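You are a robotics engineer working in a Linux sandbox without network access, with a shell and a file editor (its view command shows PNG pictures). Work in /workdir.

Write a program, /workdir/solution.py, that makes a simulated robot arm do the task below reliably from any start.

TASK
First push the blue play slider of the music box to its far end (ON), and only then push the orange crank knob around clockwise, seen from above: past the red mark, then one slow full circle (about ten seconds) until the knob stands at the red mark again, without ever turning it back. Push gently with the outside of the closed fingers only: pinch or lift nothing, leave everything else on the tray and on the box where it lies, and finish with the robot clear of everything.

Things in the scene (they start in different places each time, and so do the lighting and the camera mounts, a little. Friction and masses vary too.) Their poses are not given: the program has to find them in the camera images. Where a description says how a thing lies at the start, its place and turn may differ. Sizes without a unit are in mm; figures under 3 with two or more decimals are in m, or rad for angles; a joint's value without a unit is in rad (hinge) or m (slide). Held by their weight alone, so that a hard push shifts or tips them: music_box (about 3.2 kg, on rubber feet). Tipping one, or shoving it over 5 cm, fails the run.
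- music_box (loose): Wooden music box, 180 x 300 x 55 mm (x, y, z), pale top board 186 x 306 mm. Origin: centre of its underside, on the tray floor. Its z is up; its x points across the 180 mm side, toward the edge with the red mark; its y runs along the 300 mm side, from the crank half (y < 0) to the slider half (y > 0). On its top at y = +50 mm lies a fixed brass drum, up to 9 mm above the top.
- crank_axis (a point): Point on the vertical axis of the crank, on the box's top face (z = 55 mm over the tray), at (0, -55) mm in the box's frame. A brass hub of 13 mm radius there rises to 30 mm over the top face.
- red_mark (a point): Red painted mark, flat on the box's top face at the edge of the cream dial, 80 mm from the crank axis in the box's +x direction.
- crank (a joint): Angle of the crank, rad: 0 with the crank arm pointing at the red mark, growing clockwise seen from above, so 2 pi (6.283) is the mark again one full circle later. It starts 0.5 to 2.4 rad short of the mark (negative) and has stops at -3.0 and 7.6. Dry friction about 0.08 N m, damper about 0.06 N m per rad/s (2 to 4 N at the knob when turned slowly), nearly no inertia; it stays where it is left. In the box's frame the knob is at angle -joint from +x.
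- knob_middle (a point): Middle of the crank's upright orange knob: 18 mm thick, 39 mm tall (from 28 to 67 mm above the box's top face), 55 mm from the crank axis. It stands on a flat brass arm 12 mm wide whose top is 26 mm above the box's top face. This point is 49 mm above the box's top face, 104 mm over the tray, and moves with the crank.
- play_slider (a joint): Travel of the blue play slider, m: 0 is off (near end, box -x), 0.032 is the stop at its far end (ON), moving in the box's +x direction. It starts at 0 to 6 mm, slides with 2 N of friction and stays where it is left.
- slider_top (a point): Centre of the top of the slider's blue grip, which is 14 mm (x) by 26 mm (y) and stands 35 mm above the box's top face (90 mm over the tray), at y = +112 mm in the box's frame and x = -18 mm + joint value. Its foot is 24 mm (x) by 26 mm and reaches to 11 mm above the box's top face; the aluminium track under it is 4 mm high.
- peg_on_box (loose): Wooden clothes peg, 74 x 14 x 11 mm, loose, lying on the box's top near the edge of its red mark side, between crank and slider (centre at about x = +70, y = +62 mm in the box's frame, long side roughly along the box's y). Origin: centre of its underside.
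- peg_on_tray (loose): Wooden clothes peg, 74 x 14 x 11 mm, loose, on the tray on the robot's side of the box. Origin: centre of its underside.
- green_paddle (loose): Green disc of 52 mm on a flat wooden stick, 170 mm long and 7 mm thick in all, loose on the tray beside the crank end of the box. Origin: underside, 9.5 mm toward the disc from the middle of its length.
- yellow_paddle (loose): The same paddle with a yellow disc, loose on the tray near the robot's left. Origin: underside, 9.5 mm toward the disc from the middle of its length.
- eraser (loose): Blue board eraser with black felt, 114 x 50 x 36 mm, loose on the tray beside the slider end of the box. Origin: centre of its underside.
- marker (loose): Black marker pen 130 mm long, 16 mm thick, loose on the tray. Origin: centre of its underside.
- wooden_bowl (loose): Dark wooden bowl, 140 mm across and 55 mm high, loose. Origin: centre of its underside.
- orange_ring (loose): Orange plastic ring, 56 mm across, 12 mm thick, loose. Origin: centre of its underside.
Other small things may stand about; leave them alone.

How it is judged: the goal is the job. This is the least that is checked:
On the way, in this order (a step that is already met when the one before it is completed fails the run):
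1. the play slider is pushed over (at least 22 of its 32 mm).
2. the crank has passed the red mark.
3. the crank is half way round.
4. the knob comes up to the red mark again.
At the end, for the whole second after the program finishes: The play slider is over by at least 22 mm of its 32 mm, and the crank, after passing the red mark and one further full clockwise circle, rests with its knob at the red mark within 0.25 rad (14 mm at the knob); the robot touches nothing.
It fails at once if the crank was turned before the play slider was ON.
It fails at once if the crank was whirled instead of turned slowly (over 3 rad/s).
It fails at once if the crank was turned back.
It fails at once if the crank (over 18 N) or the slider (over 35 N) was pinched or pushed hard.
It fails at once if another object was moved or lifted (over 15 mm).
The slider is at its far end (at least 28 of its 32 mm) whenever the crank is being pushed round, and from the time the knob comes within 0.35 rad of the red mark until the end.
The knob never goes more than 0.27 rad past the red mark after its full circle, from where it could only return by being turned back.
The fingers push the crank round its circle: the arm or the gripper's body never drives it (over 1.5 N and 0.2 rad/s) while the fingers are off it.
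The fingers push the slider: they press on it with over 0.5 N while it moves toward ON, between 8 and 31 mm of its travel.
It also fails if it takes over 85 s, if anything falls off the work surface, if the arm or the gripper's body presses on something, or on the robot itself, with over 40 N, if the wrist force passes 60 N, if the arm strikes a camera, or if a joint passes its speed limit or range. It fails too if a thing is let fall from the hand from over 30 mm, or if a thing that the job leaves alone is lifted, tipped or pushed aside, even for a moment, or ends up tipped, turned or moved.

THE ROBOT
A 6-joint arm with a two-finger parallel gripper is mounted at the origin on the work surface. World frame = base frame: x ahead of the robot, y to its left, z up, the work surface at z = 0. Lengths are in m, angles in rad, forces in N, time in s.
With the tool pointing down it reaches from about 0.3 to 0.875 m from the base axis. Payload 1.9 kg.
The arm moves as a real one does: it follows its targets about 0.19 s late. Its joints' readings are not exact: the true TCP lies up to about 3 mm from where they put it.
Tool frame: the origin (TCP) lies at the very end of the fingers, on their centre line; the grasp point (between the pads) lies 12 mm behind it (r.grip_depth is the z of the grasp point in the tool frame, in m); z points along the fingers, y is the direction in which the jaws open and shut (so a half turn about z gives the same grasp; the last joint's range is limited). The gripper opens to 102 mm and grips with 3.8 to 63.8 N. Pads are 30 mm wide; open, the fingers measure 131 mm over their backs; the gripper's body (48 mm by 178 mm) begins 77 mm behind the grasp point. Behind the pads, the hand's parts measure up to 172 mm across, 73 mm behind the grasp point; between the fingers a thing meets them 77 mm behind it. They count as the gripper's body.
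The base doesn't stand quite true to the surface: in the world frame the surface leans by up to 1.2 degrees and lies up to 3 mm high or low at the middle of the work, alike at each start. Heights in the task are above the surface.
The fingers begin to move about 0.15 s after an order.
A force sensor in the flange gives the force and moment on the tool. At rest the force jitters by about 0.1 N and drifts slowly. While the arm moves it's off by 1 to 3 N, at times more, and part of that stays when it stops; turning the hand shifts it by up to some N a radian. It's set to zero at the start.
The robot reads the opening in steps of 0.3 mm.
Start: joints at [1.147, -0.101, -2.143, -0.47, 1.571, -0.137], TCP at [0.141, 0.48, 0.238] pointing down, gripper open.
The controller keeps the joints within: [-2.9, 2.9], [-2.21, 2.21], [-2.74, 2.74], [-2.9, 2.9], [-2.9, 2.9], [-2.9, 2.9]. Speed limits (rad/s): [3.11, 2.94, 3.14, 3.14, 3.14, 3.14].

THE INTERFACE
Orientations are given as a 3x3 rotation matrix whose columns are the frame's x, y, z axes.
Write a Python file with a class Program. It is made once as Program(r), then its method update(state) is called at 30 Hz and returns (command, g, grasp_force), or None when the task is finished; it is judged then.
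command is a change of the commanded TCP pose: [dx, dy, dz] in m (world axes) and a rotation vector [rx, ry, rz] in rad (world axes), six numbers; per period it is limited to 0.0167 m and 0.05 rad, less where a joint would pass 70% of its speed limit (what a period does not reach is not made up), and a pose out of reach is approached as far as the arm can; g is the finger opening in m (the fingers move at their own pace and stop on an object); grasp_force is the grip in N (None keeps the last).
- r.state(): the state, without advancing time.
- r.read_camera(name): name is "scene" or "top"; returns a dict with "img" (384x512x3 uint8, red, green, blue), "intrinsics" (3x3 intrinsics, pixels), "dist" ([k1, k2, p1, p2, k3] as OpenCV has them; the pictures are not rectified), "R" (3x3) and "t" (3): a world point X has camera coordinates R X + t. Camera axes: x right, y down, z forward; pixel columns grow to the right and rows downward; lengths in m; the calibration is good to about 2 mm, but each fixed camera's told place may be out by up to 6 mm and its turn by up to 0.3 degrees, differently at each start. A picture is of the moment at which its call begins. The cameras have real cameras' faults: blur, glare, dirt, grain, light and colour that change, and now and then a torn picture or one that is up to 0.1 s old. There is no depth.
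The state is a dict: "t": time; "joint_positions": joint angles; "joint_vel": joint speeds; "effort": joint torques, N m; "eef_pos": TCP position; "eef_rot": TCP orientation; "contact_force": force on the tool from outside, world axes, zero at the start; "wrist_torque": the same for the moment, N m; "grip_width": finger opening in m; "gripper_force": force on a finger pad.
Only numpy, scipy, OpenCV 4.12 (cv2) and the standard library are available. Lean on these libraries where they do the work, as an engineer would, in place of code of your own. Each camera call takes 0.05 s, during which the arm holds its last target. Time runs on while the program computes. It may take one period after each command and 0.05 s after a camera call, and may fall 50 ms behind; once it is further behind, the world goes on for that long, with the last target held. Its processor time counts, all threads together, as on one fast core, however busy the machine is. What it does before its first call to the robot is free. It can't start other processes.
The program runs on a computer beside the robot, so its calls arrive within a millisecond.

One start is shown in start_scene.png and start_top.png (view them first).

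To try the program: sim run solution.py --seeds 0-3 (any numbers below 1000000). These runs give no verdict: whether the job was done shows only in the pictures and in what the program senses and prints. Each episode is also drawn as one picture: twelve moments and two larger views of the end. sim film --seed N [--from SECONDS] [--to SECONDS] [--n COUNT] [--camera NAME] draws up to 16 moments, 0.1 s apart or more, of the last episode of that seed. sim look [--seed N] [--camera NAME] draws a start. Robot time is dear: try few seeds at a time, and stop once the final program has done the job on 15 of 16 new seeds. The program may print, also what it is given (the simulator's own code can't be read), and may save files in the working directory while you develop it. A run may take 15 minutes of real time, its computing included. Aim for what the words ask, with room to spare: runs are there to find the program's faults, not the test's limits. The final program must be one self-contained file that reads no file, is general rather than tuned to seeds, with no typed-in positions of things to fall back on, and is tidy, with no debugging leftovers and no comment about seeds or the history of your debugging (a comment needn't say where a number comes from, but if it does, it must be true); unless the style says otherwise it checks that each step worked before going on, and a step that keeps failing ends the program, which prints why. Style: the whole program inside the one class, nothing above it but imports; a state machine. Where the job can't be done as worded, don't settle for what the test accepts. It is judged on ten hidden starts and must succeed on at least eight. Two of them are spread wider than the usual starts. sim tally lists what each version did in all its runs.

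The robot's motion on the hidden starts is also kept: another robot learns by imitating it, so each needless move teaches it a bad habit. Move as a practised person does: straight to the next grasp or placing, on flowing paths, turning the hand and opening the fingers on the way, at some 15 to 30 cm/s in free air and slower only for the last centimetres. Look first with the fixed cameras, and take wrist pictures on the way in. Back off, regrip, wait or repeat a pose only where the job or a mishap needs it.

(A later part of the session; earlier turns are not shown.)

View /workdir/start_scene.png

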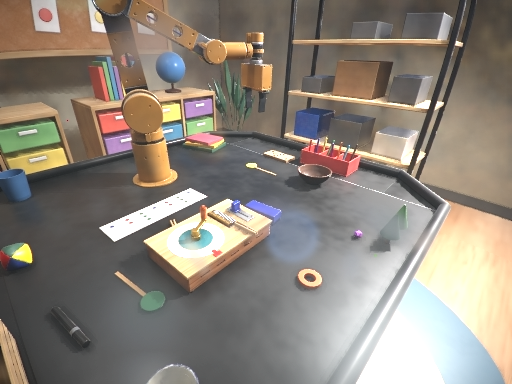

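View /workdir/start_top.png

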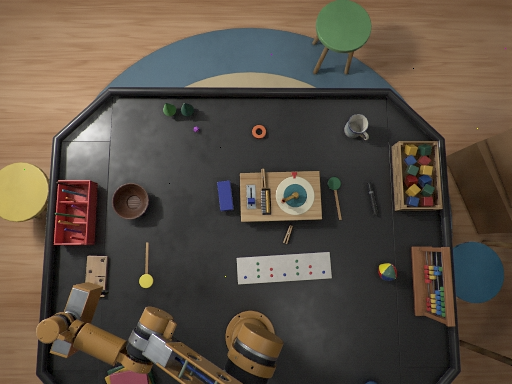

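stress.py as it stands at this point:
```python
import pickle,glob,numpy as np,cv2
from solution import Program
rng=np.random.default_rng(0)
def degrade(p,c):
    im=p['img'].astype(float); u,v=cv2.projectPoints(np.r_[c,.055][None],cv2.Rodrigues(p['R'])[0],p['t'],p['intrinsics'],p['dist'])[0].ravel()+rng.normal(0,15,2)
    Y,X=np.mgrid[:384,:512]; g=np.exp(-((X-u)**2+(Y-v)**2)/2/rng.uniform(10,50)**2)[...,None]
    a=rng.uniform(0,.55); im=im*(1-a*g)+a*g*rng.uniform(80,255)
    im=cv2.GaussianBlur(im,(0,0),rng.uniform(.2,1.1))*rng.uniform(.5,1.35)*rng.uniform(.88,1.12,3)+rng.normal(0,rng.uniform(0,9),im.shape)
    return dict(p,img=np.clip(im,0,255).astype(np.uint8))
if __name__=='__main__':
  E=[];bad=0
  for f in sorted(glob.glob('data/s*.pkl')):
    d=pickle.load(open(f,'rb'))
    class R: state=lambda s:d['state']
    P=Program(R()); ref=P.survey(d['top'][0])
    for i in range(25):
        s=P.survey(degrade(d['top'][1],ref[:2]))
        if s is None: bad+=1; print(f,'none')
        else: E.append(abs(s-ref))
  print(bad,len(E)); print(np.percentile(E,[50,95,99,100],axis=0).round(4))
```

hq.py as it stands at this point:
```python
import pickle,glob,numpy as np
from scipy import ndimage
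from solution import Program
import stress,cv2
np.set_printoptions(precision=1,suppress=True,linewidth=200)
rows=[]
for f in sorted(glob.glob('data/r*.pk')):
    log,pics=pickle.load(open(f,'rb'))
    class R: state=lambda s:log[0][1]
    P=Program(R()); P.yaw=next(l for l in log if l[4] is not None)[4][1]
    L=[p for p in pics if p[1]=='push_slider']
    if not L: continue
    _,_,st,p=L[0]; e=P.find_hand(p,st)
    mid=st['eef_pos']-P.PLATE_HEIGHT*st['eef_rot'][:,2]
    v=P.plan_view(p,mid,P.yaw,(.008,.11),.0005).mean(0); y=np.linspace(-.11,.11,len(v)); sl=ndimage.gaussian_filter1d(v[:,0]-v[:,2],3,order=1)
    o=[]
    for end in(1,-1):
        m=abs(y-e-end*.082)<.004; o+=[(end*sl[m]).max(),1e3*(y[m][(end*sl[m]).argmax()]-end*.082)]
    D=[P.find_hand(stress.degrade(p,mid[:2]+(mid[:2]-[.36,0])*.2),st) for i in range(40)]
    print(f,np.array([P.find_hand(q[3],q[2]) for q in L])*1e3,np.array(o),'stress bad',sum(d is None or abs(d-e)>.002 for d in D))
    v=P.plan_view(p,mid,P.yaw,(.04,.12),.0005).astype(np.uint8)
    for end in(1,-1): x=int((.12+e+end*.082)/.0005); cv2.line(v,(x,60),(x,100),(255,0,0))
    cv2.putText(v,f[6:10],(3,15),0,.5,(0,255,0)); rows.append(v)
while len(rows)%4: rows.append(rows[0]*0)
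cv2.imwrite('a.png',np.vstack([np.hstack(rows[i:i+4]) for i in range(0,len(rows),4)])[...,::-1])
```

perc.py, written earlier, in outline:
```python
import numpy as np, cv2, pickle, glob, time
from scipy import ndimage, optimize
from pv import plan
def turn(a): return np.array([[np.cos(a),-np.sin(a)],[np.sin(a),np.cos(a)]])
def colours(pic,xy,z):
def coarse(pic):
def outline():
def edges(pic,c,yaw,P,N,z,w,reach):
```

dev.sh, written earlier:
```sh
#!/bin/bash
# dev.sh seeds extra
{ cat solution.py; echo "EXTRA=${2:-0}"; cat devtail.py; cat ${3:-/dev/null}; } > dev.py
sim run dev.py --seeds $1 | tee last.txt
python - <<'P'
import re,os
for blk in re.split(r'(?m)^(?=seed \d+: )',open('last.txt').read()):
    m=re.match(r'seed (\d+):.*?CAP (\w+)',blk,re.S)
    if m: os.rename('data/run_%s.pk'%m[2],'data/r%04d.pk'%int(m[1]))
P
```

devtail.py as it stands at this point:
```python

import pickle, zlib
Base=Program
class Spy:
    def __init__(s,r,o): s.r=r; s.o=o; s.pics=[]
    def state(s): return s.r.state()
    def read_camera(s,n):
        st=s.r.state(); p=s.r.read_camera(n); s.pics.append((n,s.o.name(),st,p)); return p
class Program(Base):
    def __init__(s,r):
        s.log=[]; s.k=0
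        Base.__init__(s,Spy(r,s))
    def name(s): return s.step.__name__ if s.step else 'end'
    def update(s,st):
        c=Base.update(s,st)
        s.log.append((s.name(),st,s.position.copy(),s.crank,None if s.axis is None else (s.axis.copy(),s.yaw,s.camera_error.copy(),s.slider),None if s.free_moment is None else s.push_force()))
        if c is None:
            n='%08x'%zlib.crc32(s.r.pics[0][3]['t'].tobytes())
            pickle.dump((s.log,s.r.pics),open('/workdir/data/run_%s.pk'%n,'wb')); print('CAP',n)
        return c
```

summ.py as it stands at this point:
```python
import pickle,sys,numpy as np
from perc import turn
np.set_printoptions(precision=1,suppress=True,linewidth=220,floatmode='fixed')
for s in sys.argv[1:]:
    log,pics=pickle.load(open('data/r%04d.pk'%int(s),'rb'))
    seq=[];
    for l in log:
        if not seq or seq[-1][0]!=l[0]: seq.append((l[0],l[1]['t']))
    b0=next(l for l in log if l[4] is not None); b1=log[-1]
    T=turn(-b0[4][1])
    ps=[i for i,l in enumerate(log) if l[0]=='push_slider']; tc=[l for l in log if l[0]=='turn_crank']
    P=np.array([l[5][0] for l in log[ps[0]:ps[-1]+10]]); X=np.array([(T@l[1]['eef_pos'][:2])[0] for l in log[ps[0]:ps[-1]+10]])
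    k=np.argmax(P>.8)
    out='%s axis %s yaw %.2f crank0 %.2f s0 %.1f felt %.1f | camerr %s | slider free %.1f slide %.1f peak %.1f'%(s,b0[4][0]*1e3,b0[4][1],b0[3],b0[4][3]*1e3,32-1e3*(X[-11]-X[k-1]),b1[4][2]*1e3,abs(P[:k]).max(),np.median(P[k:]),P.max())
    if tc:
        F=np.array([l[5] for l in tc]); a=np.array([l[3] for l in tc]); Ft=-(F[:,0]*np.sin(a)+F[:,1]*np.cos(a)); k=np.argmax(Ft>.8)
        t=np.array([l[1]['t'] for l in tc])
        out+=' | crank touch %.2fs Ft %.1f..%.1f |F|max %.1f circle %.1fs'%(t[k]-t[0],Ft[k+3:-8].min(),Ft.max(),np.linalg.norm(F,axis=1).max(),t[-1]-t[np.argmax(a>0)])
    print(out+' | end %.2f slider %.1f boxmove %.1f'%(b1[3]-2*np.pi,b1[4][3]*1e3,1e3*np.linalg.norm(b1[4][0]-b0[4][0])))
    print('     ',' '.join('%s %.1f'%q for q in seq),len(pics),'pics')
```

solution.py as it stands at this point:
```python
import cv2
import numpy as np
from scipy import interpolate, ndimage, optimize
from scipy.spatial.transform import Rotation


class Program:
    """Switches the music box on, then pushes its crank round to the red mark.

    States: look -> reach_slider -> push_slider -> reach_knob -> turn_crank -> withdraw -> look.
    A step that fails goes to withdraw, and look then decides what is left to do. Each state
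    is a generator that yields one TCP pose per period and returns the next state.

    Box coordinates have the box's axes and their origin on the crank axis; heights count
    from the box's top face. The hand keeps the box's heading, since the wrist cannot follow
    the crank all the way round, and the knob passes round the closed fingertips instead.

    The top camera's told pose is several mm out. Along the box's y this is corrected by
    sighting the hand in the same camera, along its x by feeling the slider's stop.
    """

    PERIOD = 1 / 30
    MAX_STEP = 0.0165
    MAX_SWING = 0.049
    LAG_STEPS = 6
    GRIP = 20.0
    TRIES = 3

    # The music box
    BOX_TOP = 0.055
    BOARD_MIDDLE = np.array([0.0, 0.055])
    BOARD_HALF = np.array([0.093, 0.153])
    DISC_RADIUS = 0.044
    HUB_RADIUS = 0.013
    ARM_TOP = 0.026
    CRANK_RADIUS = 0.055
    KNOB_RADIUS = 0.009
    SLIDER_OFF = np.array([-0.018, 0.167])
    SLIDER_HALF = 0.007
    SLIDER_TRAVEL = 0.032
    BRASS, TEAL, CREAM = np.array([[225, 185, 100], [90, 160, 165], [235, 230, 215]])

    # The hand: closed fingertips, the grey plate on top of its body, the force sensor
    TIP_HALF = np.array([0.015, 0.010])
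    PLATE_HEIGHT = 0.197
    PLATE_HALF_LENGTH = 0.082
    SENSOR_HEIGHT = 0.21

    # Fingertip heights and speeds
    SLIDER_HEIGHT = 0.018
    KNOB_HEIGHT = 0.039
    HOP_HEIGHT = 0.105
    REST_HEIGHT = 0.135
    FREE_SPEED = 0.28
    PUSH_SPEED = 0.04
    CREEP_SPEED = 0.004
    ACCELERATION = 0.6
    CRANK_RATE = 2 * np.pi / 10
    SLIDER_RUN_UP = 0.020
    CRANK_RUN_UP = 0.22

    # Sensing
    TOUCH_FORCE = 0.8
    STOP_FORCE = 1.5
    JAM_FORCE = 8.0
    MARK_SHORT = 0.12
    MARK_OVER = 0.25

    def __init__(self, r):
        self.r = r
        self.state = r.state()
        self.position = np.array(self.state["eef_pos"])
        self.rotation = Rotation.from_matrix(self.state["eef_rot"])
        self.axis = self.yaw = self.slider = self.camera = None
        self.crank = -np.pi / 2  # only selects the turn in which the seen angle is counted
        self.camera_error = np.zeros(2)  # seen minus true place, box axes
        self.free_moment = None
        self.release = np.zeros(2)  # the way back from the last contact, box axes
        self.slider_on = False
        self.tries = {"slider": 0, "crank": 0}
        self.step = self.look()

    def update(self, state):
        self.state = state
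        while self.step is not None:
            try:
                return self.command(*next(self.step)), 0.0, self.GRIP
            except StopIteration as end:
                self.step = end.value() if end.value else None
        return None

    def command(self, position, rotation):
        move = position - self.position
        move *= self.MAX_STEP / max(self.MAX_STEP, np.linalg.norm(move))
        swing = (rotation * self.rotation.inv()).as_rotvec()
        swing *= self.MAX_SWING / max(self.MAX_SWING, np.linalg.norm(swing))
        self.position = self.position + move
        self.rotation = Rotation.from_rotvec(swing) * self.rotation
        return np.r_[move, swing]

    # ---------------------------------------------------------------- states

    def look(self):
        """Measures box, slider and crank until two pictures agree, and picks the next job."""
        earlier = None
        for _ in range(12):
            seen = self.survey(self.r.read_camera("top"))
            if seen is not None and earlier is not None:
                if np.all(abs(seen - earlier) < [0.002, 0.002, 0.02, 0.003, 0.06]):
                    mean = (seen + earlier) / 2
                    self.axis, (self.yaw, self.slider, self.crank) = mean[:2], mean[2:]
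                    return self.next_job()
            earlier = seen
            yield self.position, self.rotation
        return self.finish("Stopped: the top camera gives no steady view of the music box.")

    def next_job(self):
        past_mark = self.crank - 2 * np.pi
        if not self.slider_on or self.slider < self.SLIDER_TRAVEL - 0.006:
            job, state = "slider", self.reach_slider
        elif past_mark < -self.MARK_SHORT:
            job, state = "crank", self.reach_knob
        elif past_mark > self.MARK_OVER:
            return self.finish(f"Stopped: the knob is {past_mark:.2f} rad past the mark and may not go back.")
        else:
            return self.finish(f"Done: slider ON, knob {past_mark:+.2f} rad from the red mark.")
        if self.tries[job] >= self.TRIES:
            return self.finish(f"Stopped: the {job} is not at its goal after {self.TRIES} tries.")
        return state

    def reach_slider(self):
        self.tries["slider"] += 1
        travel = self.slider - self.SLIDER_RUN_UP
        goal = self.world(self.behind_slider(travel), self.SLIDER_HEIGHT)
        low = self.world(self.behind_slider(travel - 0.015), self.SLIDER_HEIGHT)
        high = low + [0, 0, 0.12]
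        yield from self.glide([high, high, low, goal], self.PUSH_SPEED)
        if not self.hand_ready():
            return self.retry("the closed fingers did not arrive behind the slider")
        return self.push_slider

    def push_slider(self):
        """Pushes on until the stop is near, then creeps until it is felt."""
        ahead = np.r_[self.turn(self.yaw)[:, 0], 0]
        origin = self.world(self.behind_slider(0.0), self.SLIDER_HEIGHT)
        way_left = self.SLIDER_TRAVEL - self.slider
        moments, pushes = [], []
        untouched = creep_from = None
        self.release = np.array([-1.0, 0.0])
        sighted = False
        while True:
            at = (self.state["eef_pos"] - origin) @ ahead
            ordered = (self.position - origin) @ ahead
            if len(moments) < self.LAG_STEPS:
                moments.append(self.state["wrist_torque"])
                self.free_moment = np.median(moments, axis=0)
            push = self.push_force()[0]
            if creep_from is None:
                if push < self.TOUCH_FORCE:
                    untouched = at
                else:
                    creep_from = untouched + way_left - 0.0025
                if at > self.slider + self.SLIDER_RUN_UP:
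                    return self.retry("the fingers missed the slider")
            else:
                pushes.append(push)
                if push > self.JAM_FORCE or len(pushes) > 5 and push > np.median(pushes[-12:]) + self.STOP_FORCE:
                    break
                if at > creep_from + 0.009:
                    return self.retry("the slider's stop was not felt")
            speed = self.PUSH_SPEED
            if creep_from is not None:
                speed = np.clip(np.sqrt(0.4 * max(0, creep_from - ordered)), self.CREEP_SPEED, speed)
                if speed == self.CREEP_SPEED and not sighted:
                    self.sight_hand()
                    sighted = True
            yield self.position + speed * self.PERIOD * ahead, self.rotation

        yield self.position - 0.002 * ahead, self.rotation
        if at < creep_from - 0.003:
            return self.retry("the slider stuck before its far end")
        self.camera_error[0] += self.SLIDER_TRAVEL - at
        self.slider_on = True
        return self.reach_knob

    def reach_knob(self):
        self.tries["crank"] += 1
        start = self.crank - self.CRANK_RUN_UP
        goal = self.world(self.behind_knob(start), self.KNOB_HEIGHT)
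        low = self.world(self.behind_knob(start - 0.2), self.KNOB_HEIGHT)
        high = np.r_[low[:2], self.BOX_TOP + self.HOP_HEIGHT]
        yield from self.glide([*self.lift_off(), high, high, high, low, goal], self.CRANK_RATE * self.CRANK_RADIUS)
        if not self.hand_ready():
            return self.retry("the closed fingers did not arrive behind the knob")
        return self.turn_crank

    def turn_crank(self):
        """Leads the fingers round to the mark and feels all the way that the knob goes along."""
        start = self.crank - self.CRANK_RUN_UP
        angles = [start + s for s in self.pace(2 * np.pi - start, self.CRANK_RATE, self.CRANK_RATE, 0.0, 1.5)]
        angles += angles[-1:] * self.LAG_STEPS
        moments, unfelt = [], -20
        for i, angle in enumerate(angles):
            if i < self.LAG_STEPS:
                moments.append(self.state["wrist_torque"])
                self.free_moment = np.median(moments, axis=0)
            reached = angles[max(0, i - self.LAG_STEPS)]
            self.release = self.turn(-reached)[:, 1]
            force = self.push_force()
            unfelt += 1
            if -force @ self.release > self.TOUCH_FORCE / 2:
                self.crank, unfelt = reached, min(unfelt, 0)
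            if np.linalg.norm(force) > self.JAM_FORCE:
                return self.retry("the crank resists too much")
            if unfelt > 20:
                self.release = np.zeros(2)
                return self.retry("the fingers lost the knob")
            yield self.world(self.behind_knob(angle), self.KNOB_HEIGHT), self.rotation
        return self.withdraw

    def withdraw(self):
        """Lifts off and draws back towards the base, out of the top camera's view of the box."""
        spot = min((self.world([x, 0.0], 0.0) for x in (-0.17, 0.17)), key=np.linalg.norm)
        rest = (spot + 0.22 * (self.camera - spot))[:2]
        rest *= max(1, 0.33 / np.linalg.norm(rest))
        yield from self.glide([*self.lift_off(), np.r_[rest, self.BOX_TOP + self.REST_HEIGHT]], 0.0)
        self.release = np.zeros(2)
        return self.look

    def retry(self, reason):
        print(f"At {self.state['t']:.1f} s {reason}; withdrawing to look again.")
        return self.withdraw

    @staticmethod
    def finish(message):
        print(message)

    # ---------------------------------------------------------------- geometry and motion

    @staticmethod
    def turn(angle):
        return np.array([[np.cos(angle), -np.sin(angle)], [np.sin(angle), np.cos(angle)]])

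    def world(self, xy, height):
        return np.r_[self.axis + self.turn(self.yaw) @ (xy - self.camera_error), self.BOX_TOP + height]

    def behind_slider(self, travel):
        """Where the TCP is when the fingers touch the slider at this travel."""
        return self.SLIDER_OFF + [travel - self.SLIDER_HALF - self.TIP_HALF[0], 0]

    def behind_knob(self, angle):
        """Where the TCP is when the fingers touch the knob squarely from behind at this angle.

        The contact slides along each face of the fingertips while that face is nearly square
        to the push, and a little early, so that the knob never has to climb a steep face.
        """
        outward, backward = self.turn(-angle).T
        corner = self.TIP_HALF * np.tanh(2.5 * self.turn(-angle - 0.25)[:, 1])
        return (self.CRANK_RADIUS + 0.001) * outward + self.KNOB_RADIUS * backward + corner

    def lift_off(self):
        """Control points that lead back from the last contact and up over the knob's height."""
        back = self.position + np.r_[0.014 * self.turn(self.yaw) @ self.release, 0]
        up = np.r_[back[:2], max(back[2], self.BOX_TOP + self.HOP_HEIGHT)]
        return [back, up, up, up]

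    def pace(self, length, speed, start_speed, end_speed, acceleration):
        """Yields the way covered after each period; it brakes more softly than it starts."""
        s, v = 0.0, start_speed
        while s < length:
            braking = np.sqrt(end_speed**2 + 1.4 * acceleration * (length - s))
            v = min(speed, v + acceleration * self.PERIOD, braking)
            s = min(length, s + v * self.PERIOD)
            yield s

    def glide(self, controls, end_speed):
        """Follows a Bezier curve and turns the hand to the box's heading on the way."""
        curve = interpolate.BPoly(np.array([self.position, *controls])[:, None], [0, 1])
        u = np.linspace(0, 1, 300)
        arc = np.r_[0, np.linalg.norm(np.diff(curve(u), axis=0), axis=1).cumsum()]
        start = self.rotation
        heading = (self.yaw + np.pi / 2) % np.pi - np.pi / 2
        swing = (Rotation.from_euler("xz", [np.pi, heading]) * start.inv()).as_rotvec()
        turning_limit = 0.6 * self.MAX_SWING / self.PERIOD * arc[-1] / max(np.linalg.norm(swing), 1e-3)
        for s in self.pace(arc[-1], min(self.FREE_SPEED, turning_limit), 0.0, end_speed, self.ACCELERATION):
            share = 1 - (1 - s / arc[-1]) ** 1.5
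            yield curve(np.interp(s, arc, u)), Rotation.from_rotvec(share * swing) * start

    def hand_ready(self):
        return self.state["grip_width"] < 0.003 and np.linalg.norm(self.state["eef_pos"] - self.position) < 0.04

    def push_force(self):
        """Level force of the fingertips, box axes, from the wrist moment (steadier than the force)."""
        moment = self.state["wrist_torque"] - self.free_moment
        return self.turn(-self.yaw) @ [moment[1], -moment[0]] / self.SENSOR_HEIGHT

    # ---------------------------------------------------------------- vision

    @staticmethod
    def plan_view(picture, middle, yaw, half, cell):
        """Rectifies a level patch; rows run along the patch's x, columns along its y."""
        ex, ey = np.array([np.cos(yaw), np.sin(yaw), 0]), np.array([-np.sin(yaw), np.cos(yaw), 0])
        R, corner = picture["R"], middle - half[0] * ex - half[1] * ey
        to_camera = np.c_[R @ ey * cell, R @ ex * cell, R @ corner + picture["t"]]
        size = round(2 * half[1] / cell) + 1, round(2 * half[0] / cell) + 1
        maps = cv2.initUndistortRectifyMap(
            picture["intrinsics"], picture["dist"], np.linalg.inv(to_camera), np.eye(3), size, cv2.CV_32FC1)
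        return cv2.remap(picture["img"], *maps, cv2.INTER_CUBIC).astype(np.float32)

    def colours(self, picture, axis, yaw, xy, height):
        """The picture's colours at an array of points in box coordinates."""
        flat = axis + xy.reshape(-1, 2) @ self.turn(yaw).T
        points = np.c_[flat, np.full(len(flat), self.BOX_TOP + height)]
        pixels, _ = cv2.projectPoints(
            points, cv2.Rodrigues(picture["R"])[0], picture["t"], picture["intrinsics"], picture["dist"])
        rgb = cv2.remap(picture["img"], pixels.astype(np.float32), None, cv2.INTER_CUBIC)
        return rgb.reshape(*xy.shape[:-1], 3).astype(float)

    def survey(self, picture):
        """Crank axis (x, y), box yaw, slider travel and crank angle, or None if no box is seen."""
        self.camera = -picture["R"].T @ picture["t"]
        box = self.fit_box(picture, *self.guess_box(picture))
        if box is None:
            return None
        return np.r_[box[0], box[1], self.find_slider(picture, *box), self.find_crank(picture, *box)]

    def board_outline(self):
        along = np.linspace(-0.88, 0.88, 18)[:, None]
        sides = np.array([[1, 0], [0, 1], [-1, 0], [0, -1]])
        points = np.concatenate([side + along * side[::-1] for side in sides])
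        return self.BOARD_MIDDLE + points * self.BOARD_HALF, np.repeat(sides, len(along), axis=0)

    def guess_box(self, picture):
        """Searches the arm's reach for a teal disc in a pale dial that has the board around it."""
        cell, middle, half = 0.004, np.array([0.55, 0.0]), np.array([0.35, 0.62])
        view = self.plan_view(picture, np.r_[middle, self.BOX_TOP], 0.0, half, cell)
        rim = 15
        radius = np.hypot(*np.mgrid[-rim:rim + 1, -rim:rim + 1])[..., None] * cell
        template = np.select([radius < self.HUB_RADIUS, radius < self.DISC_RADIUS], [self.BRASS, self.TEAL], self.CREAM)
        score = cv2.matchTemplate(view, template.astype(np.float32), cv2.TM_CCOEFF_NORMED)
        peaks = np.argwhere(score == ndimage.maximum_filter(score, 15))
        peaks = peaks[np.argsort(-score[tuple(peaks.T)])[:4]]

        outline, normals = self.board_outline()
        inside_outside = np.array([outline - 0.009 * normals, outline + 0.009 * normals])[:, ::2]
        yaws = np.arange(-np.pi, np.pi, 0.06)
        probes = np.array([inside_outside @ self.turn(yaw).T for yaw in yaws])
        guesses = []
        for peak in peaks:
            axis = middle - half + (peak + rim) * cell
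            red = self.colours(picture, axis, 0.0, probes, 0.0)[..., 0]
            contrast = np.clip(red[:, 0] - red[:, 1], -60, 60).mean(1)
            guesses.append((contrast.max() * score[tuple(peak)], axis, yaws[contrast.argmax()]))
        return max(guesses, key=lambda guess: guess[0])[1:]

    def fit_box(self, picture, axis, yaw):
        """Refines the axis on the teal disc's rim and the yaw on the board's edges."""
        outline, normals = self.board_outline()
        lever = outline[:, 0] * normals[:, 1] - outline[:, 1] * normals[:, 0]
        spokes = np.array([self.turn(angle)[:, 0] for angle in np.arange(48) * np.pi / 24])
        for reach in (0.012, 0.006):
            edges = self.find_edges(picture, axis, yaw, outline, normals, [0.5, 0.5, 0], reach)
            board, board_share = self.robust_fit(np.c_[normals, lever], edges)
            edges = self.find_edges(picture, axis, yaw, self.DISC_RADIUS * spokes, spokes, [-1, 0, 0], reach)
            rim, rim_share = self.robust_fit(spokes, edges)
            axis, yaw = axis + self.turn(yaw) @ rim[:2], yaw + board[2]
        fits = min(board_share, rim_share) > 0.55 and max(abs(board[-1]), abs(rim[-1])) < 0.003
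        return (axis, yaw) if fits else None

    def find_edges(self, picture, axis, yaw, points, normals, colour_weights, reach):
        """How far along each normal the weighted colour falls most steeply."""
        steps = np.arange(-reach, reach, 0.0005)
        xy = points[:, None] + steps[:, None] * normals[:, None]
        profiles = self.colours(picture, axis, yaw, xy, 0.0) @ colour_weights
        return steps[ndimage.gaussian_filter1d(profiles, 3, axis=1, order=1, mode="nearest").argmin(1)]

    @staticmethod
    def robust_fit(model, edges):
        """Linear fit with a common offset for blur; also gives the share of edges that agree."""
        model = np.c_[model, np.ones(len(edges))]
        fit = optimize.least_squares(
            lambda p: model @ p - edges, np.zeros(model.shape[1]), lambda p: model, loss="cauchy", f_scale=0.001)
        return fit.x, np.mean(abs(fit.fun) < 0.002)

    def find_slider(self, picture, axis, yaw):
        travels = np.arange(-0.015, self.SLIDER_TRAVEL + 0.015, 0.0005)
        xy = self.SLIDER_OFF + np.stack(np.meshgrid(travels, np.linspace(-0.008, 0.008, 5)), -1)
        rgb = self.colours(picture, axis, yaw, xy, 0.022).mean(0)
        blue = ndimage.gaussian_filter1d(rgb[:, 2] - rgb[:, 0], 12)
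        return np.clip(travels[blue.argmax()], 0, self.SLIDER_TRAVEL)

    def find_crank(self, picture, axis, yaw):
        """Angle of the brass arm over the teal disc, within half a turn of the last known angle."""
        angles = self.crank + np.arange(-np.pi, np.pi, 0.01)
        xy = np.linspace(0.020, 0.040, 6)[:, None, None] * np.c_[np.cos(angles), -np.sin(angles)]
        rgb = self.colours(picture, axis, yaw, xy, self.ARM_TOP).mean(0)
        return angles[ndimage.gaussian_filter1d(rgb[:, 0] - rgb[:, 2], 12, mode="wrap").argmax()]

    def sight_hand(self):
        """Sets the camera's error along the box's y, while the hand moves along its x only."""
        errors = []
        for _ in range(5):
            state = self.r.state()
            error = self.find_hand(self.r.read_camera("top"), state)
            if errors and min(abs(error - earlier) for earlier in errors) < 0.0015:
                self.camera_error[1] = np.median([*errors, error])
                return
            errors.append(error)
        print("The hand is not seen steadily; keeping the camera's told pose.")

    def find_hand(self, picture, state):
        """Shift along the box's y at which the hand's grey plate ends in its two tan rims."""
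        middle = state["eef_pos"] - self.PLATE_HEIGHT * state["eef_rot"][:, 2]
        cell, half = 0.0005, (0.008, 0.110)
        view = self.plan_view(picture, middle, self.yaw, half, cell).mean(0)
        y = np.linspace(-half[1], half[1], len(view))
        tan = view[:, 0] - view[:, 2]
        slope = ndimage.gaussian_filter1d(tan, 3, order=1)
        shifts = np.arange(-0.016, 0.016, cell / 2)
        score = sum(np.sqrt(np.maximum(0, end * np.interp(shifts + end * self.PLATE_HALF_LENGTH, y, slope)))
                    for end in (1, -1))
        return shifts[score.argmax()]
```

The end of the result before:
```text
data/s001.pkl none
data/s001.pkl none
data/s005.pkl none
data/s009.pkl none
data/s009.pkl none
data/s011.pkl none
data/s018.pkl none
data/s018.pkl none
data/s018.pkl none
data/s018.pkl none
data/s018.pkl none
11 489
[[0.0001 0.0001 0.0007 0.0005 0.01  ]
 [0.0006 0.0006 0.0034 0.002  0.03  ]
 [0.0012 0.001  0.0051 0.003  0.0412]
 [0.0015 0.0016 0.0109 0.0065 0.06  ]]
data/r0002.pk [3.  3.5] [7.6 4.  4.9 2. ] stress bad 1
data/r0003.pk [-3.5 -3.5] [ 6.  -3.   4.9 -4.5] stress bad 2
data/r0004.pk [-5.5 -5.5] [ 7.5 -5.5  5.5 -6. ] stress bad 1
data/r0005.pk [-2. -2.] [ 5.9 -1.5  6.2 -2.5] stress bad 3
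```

```bash
cd /workdir; cat > st2.py <<'E'
import pickle,glob,numpy as np,cv2,stress
from solution import Program
ims=[]
for f in ['data/s001.pkl','data/s018.pkl','data/s009.pkl','data/s011.pkl']:
    d=pickle.load(open(f,'rb'))
    class R: state=lambda s:d['state']
    P=Program(R()); ref=P.survey(d['top'][0])
    for i in range(40):
        q=stress.degrade(d['top'][1],ref[:2])
        if P.survey(q) is None:
            a,y=P.guess_box(q); print(f,np.round((a-ref[:2])*1e3),round(y-ref[2],2)); ims.append(P.plan_view(q,np.r_[ref[:2],.055],0,(.16,.24),.001).astype(np.uint8))
ims=ims[:8]
for f in sorted(glob.glob('data/r*.pk')):
    log,pics=pickle.load(open(f,'rb')); P.yaw=next(l for l in log if l[4] is not None)[4][1]
    _,_,st,p=[p for p in pics if p[1]=='push_slider'][0]; e=P.find_hand(p,st); mid=st['eef_pos']-P.PLATE_HEIGHT*st['eef_rot'][:,2]
    for i in range(60):
        q=stress.degrade(p,mid[:2]+(mid[:2]-[.36,0])*.2); d=P.find_hand(q,st)
        if d is None or abs(d-e)>.002: print(f,d and round((d-e)*1e3,1)); ims.append(P.plan_view(q,mid,P.yaw,(.08,.12),.0005).astype(np.uint8))
while len(ims)%4: ims.append(ims[0]*0)
ims=ims[:16]
cv2.imwrite('a.png',np.vstack([np.hstack(ims[i:i+4]) for i in range(0,len(ims),4)])[...,::-1])
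E
python st2.py
```

View /workdir/a.png

```text
data/s001.pkl [-3.  4.] -0.03
data/s001.pkl [1. 0.] 0.03
data/s001.pkl [1. 0.] -0.03
data/s018.pkl [4. 1.] 0.0
data/s018.pkl [4. 1.] 0.0
data/s018.pkl [4. 1.] 0.0
data/s018.pkl [4. 1.] 0.0
data/s018.pkl [4. 1.] 0.0
data/s018.pkl [-0.  1.] 0.0
data/s018.pkl [-0.  1.] 0.0
data/s009.pkl [ 230. -515.] 1.61
data/s009.pkl [2. 1.] -0.01
data/s011.pkl [3. 0.] 0.0
data/r0002.pk 3.0
data/r0002.pk -2.5
data/r0002.pk -3.0
data/r0003.pk 19.3
data/r0003.pk -4.5
data/r0003.pk -3.0
data/r0003.pk -2.0
data/r0003.pk -3.0
data/r0003.pk -2.0
data/r0004.pk 3.0
data/r0004.pk -2.0
data/r0004.pk -3.5
data/r0005.pk 5.0
data/r0005.pk 4.0
data/r0005.pk 2.5
data/r0005.pk 16.0
data/r0005.pk -2.0
data/r0005.pk -2.0
data/r0005.pk 3.5
data/r0005.pk 2.5
data/r0005.pk 4.5
```

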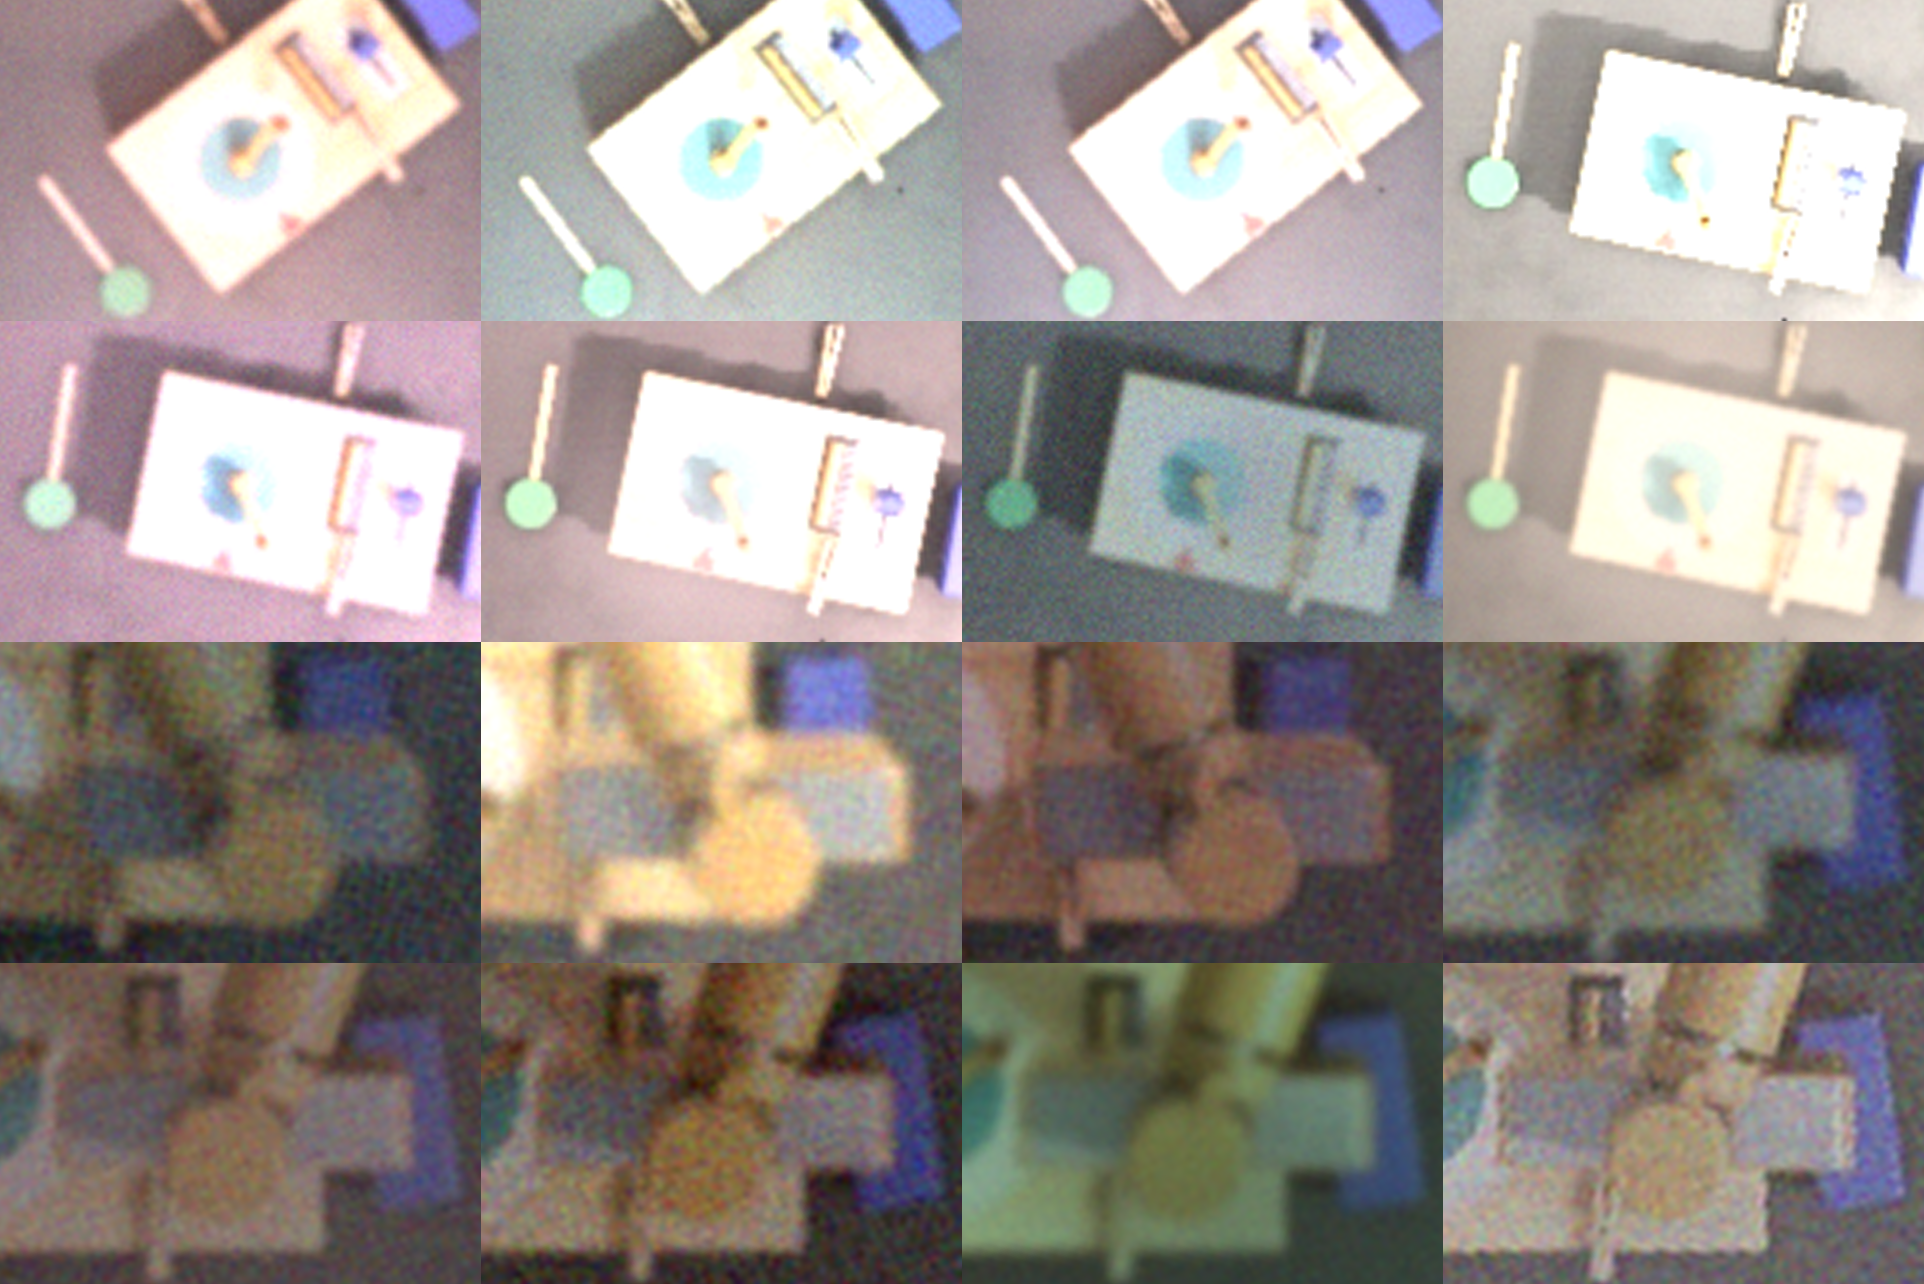

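```bash
cd /workdir; python - <<'E'
s=open('solution.py').read()
def rep(a,b):
    global s
    assert s.count(a)==1,a
    s=s.replace(a,b)
def between(a,b,new):
    global s
    i=s.index(a); j=s.index(b,i); s=s[:i]+new+s[j:]
between("    States: look ->","    Box coordinates",'''    States: look -> reach_slider -> touch_slider -> push_slider -> seat_slider -> reach_knob
    -> turn_crank -> withdraw -> look. A step that fails goes to withdraw, and look then decides
    what is left to do. Each state is a generator that yields one TCP pose per period and
    returns the next state, or None to end the program.

''')
rep("        self.free_moment = None\n","        self.free_moments = []\n        self.stop_guess = None  # where the slider's stop is expected, as slider travel\n")
rep("        self.slider_on = False\n","        self.slider_on = self.turn_completed = False\n")
rep('''            job, state = "crank", self.reach_knob
''','''            job, state = "crank", self.reach_knob
            if self.turn_completed:  # the fingers themselves ended short: shift their path
                self.camera_error[1] += min(-past_mark * self.CRANK_RADIUS, 0.010)
''')
between("    def reach_slider(self):","    def withdraw(self):",'''    def reach_slider(self):
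        self.tries["slider"] += 1
        travel = self.slider - self.SLIDER_RUN_UP
        goal = self.world(self.behind_slider(travel), self.SLIDER_HEIGHT)
        low = self.world(self.behind_slider(travel - 0.015), self.SLIDER_HEIGHT)
        high = low + [0, 0, 0.12]
        yield from self.glide([high, high, low, goal], self.slider_speed())
        if not self.hand_ready():
            return self.retry("the closed fingers did not arrive behind the slider")
        return self.touch_slider

    def touch_slider(self):
        """Runs up to the slider; where it is first felt tells where its stop will be."""
        self.free_moments, self.release = [], np.array([-1.0, 0.0])
        untouched = self.travel_at(self.state["eef_pos"])
        while self.push_force()[0] < self.TOUCH_FORCE:
            untouched = self.travel_at(self.state["eef_pos"])
            if untouched > self.slider + self.SLIDER_RUN_UP:
                return self.retry("the fingers missed the slider")
            yield self.ahead(self.position, self.slider_speed() * self.PERIOD)
        self.stop_guess = untouched + self.SLIDER_TRAVEL - self.slider
        return self.push_slider

    def push_slider(self):
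        start, speed = self.position, self.slider_speed()
        way = self.stop_guess - self.STOP_MARGIN - self.travel_at(start)
        for s in self.pace(way, speed, speed, self.CREEP_SPEED, 0.3):
            if self.push_force()[0] > self.JAM_FORCE:
                break
            yield self.ahead(start, s)
        return self.seat_slider

    def seat_slider(self):
        """Creeps on until the stop is felt, eases off, and corrects the camera's error."""
        pushes = [self.push_force()[0]]
        while pushes[-1] < min(self.JAM_FORCE, np.median(pushes[-12:]) + self.STOP_FORCE):
            if self.travel_at(self.position) > self.stop_guess + 2.5 * self.STOP_MARGIN:
                return self.retry("the slider's stop was not felt")
            yield self.ahead(self.position, self.CREEP_SPEED * self.PERIOD)
            pushes.append(self.push_force()[0])
        stop = self.travel_at(self.state["eef_pos"])
        yield self.ahead(self.position, stop - 0.001 - self.travel_at(self.position))
        if stop < self.stop_guess - 2 * self.STOP_MARGIN:
            return self.retry("the slider stuck before its far end")
        self.slider_on = True
        self.camera_error[0] += self.SLIDER_TRAVEL - stop
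        self.sight_hand()
        return self.reach_knob

    def reach_knob(self):
        self.tries["crank"] += 1
        self.turn_completed = False
        start = self.crank - self.CRANK_RUN_UP
        goal = self.world(self.behind_knob(start), self.KNOB_HEIGHT)
        low = self.world(self.behind_knob(start - 0.2), self.KNOB_HEIGHT)
        high = np.r_[low[:2], self.BOX_TOP + self.HOP_HEIGHT]
        yield from self.glide([*self.lift_off(), high, high, high, low, goal], self.CRANK_RATE * self.CRANK_RADIUS)
        if not self.hand_ready():
            return self.retry("the closed fingers did not arrive behind the knob")
        return self.turn_crank

    def turn_crank(self):
        """Leads the fingers round to the mark and feels all the way that the knob goes along."""
        start = self.crank - self.CRANK_RUN_UP
        angles = [start + s for s in self.pace(2 * np.pi - start, self.CRANK_RATE, self.CRANK_RATE, 0.0, 1.5)]
        angles += angles[-1:] * self.LAG_STEPS
        self.free_moments = []
        for i, angle in enumerate(angles):
            reached = angles[max(0, i - self.LAG_STEPS)]
            self.release = self.turn(-reached)[:, 1]
            force = self.push_force()
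            if -force @ self.release > self.TOUCH_FORCE / 2:
                self.crank = max(self.crank, reached)
            if np.linalg.norm(force) > self.JAM_FORCE:
                yield self.state["eef_pos"], self.rotation
                return self.retry("the crank resists too much")
            if reached > self.crank + self.LOST_ANGLE:
                self.release = np.zeros(2)
                return self.retry("the fingers lost the knob")
            yield self.world(self.behind_knob(angle), self.KNOB_HEIGHT), self.rotation
        self.turn_completed = self.crank > 2 * np.pi - self.MARK_SHORT
        return self.withdraw

''')
rep("    SLIDER_RUN_UP = 0.020\n","    SLIDER_RUN_UP = 0.020\n    STOP_MARGIN = 0.003\n")
rep("    MARK_SHORT = 0.12\n","    LOST_ANGLE = 0.5\n    MARK_SHORT = 0.12\n")
rep('''    def behind_knob(self, angle):''','''    def travel_at(self, position):
        """The slider travel that belongs to this TCP position."""
        return (position - self.world(self.behind_slider(0.0), 0.0))[:2] @ self.turn(self.yaw)[:, 0]

    def ahead(self, position, way):
        """The pose this far from a position in the slider's direction."""
        return position + np.r_[way * self.turn(self.yaw)[:, 0], 0], self.rotation

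    def slider_speed(self):
        """Slow enough for the lagging arm to brake within the slider's remaining travel."""
        return np.clip(1.8 * (self.SLIDER_TRAVEL - self.slider - self.STOP_MARGIN), self.CREEP_SPEED, self.PUSH_SPEED)

    def behind_knob(self, angle):''')
between("    def push_force(self):","    # -----------",'''    def push_force(self):
        """Level force of the fingertips, box axes, from the wrist moment (steadier than the force).

        The first readings of each run-up, before any contact, serve as the zero.
        """
        if len(self.free_moments) < self.LAG_STEPS:
            self.free_moments.append(self.state["wrist_torque"])
        moment = self.state["wrist_torque"] - np.median(self.free_moments, axis=0)
        return self.turn(-self.yaw) @ [moment[1], -moment[0]] / self.SENSOR_HEIGHT

''')
rep('"""Refines the axis on the teal disc\'s rim and the yaw on the board\'s edges."""','"""Refines the pose on the board\'s edges, and the axis on the disc\'s rim where that is clear."""')
between("            axis, yaw = axis + self.turn(yaw) @ rim[:2]","    def find_edges",'''            shift = rim[:2] if rim_share > 0.8 else board[:2]
            axis, yaw = axis + self.turn(yaw) @ shift, yaw + board[2]
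        return (axis, yaw) if board_share > 0.6 and rim_share > 0.3 else None

''')
i=s.index("    def sight_hand(self):")
s=s[:i]+'''    def sight_hand(self):
        """Sets the camera's error along the box's y once two pictures of the hand agree."""
        earlier = None
        for _ in range(6):
            state = self.r.state()
            error = self.find_hand(self.r.read_camera("top"), state)
            if error is not None and earlier is not None and abs(error - earlier) < 0.002:
                self.camera_error[1] = (error + earlier) / 2
                return
            earlier = error
        print("The hand is not seen steadily; going on with the camera's told pose.")

    def find_hand(self, picture, state):
        """Shift along the box's y at which the hand's grey plate ends in its tan rims, or None."""
        plate = state["eef_pos"] - self.PLATE_HEIGHT * state["eef_rot"][:, 2]
        middle, _ = self.ahead(plate, self.camera_error[0])
        cell, half = 0.0005, (0.015, 0.110)
        profile = self.plan_view(picture, middle, self.yaw, half, cell).mean(0)
        y = np.linspace(-half[1], half[1], len(profile))
        slope = ndimage.gaussian_filter1d(profile[:, 0] - profile[:, 2], 3, order=1)
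        shifts = np.arange(-0.016, 0.016, cell / 2)
        rims = [end * np.interp(shifts + end * self.PLATE_HALF_LENGTH, y, slope) for end in (1, -1)]
        score = np.sqrt(np.maximum(0, rims)).sum(0)
        return shifts[score.argmax()] if score.max() > 2.0 else None
'''
open('solution.py','w').write(s)
d=open('devtail.py').read().replace("None if s.free_moment is None else s.push_force()","None if not s.free_moments else s.turn(-s.yaw)@((st['wrist_torque']-np.median(s.free_moments,0))[[1,0]]*[1,-1])/.21")
open('devtail.py','w').write(d)
d=open('summ.py').read().replace("l[0]=='push_slider'","l[0] in('touch_slider','push_slider','seat_slider')").replace("X[-11]","X[-10]")
open('summ.py','w').write(d)
d=open('hq.py').read().replace("p[1]=='push_slider'","p[1] in('push_slider','seat_slider')").replace("[4][1]\n","[4][1]; P.camera_error=log[-1][4][2]\n")
open('hq.py','w').write(d)
E
python stress.py; python hq.py
cat > fault.py <<'E'

Dev=Program
class Program(Dev):
    # injected faults: first slider try passes too high; first crank try rises off the knob; second ends 8 mm short
    def world(s,xy,h):
        p=Dev.world(s,xy,h); n=s.name()
        if n=='reach_slider' and s.tries['slider']==1: p[2]+=.03
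        if n=='turn_crank' and s.tries['crank']==1:
            s.j=getattr(s,'j',0)+1; p[2]+=np.clip((s.j-130)*.002,0,.04)
        return p
    def reach_knob(s):
        if s.tries['crank']==1: s.camera_error[1]-=.007
        return (yield from Dev.reach_knob(s))
E
./dev.sh 6 0 fault.py; python summ.py 6
```

```text
0 500
[[0.0002 0.0001 0.0007 0.0005 0.01  ]
 [0.0007 0.0006 0.0028 0.0025 0.03  ]
 [0.0013 0.001  0.0056 0.004  0.0501]
 [0.0017 0.0014 0.0145 0.0075 0.09  ]]
data/r0002.pk [3.  3.5] [7.6 4.  4.9 2. ] stress bad 1
data/r0003.pk [-3.5 -3.5] [ 6.  -3.   4.9 -4.5] stress bad 3
data/r0004.pk [-5.5 -5.5] [ 7.5 -5.5  5.5 -6. ] stress bad 0
data/r0005.pk [-2. -2.] [ 5.9 -1.5  6.2 -2.5] stress bad 1
seed 6: ran (32.93 s)
  peaks (forces smoothed over 0.04 s; joint_speed as a share of its limit): {'wrist_N': 9.65, 'joint_speed': 0.28}
  printed:
    At 4.0 s the fingers missed the slider; withdrawing to look again.
    At 16.3 s the fingers lost the knob; withdrawing to look again.
    At 24.4 s the crank resists too much; withdrawing to look again.
    Stopped: the crank is not at its goal after 3 tries.
    CAP 4e97ea69
seed 6 drawn, picture: /workdir/pics/film_29_6.png
1 run
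6 axis [629.8  -3.0] yaw -0.32 crank0 -0.55 s0 3.0 felt 3.3 | camerr [-0.7 -2.4] | slider free 0.4 slide 1.9 peak 6.8 | crank touch 0.60s Ft -0.1..4.1 |F|max 8.1 circle 17.9s | end -0.16 slider 29.8 boxmove 0.5
      look 0.0 reach_slider 0.1 touch_slider 2.8 withdraw 4.0 look 5.6 reach_slider 5.7 touch_slider 7.3 push_slider 8.0 seat_slider 8.6 reach_knob 9.2 turn_crank 10.6 withdraw 16.3 look 17.4 reach_knob 17.4 turn_crank 18.8 withdraw 24.4 look 25.9 reach_knob 25.9 turn_crank 27.3 withdraw 29.9 look 31.5 end 31.6 12 pics
```

```bash
cd /workdir; python - <<'E'
s=open('solution.py').read()
a='''                self.camera_error[1] += min(-past_mark * self.CRANK_RADIUS, 0.010)
'''
assert a in s
s=s.replace(a,a+'''            else:
                self.sight_hand()
''')
open('solution.py','w').write(s)
E
./dev.sh 11,12,14,18 | grep -v -e CAP -e drawn; python summ.py 11 12 14 18; python hq.py
cat > gap.py <<'E'
import pickle,glob,numpy as np
from perc import turn
A=[];b=[]
for f in sorted(glob.glob('data/r*.pk')):
    log,_=pickle.load(open(f,'rb')); c0=next(l for l in log if l[4] is not None)[3]
    tc=[l for l in log if l[0]=='turn_crank']; k=next(i for i,l in enumerate(tc) if l[5] is not None and i>6 and np.linalg.norm(l[5])>.6)
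    def g(l,p,a):
        ax,yaw,err,_=l[4]; c=turn(-yaw)@(p[:2]-ax)+err; d=.055*np.array([np.cos(a),-np.sin(a)])-c; n=d-np.clip(d,[-.015,-.01],[.015,.01]); return 1e3*(np.linalg.norm(n)-.009),n/np.linalg.norm(n)
    g0,n0=g(tc[k],(tc[k][1]['eef_pos']+tc[k-1][1]['eef_pos'])/2,c0)
    j=max(i for i,l in enumerate(log) if l[0]=='turn_crank')+2
    g1,n1=g(tc[-1],log[j][1]['eef_pos'],log[-1][3])
    print(f,'first touch gap %.1f'%g0,n0.round(2),' end gap %.1f'%g1,n1.round(2), 'axis y %.2f'%tc[0][4][0][1], 'lag at end',(1e3*turn(-tc[0][4][1])@(log[j][1]['eef_pos']-tc[-1][2])[:2]).round(1))
E
python gap.py
```

View /workdir/a.png

```text
seed 11: ran (24.0 s)
  peaks (forces smoothed over 0.04 s; joint_speed as a share of its limit): {'wrist_N': 7.78, 'joint_speed': 0.25}
  printed:
    Done: slider ON, knob -0.04 rad from the red mark.
seed 12: ran (22.87 s)
  peaks (forces smoothed over 0.04 s; joint_speed as a share of its limit): {'wrist_N': 7.86, 'joint_speed': 0.27}
  printed:
    Done: slider ON, knob -0.06 rad from the red mark.
seed 14: ran (22.83 s)
  peaks (forces smoothed over 0.04 s; joint_speed as a share of its limit): {'wrist_N': 8.24, 'joint_speed': 0.34}
  printed:
    Done: slider ON, knob -0.03 rad from the red mark.
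seed 18: ran (20.63 s)
  peaks (forces smoothed over 0.04 s; joint_speed as a share of its limit): {'wrist_N': 8.46, 'joint_speed': 0.32}
  printed:
    Done: slider ON, knob -0.03 rad from the red mark.
4 run
11 axis [600.6  -0.3] yaw -0.56 crank0 -2.13 s0 5.5 felt 5.3 | camerr [-6.2 -6.0] | slider free 0.1 slide 2.0 peak 5.9 | crank touch 0.50s Ft 1.6..2.1 |F|max 2.5 circle 10.2s | end -0.04 slider 31.0 boxmove 1.0
      look 0.0 reach_slider 0.1 touch_slider 2.9 push_slider 3.8 seat_slider 4.2 reach_knob 5.3 turn_crank 6.8 withdraw 21.0 look 22.6 end 22.6 6 pics
12 axis [609.1 160.2] yaw -0.03 crank0 -1.73 s0 2.5 felt 1.2 | camerr [1.6 0.0] | slider free 0.4 slide 2.1 peak 6.8 | crank touch 0.53s Ft 1.3..2.2 |F|max 2.6 circle 10.2s | end -0.06 slider 31.3 boxmove 0.8
      look 0.0 reach_slider 0.1 touch_slider 2.4 push_slider 3.0 seat_slider 3.5 reach_knob 4.8 turn_crank 6.2 withdraw 19.8 look 21.4 end 21.5 6 pics
14 axis [ 544.9 -181.2] yaw 0.43 crank0 -1.18 s0 6.0 felt 2.1 | camerr [-0.1  5.0] | slider free 0.1 slide 2.1 peak 7.1 | crank touch 0.47s Ft 1.4..2.1 |F|max 2.5 circle 10.2s | end -0.03 slider 32.0 boxmove 0.6
      look 0.0 reach_slider 0.1 touch_slider 3.0 push_slider 3.6 seat_slider 4.0 reach_knob 5.9 turn_crank 7.3 withdraw 19.9 look 21.4 end 21.5 6 pics
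18 axis [516.4  51.2] yaw -0.20 crank0 -0.55 s0 3.5 felt 3.2 | camerr [0.0 0.3] | slider free 0.1 slide 2.0 peak 6.9 | crank touch 0.60s Ft 1.5..2.1 |F|max 2.7 circle 10.2s | end -0.03 slider 29.5 boxmove 1.4
      look 0.0 reach_slider 0.1 touch_slider 2.4 push_slider 3.1 seat_slider 3.6 reach_knob 4.6 turn_crank 6.0 withdraw 17.7 look 19.2 end 19.3 6 pics
data/r0002.pk [3.  3.5] [7.6 4.  4.9 2. ] stress bad 1
data/r0003.pk [-3.5 -3.5] [ 6.  -3.   4.9 -4.5] stress bad 3
data/r0004.pk [-5.5 -5.5] [ 7.5 -5.5  5.5 -6. ] stress bad 0
data/r0005.pk [-2. -2.] [ 5.9 -1.5  6.2 -2.5] stress bad 1
data/r0006.pk [-4. -4.] [ 7.5 -3.5  5.1 -4. ] stress bad 0
data/r0011.pk [-6. -6.] [ 3.1 -5.5  4.4 -6.5] stress bad 11
data/r0012.pk [0. 0.] [ 7.   0.5  6.3 -0.5] stress bad 5
data/r0014.pk [5. 5.] [6.9 5.5 6.9 5. ] stress bad 0
data/r0018.pk [0.  0.5] [ 1.7  1.   4.2 -0.5] stress bad 20
data/r0002.pk first touch gap -2.1 [ 0.89 -0.45]  end gap -1.8 [ 0. -1.] axis y -0.14 lag at end [-0.2  0.6]
data/r0003.pk first touch gap -0.1 [0.96 0.29]  end gap -0.3 [ 0. -1.] axis y -0.13 lag at end [0.2 0.5]
data/r0004.pk first touch gap -3.5 [ 0.89 -0.45]  end gap -1.8 [ 0. -1.] axis y -0.12 lag at end [-0.4  0.7]
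data/r0005.pk first touch gap -0.6 [0.85 0.53]  end gap -1.8 [ 0. -1.] axis y 0.09 lag at end [0.  0.6]
data/r0006.pk first touch gap -1.7 [ 0. -1.]  end gap -8.1 [ 0. -1.] axis y -0.00 lag at end [-0.1  0.7]
data/r0011.pk first touch gap -0.3 [0.99 0.13]  end gap -1.5 [ 0. -1.] axis y -0.00 lag at end [-0.2  0.7]
data/r0012.pk first touch gap -0.3 [1. 0.]  end gap -2.9 [ 0. -1.] axis y 0.16 lag at end [0.1 0.6]
data/r0014.pk first touch gap 0.9 [ 0.94 -0.35]  end gap -0.8 [ 0. -1.] axis y -0.18 lag at end [0.4 0.8]
data/r0018.pk first touch gap -1.7 [ 0. -1.]  end gap -1.2 [ 0. -1.] axis y 0.05 lag at end [-0.   0.7]
```

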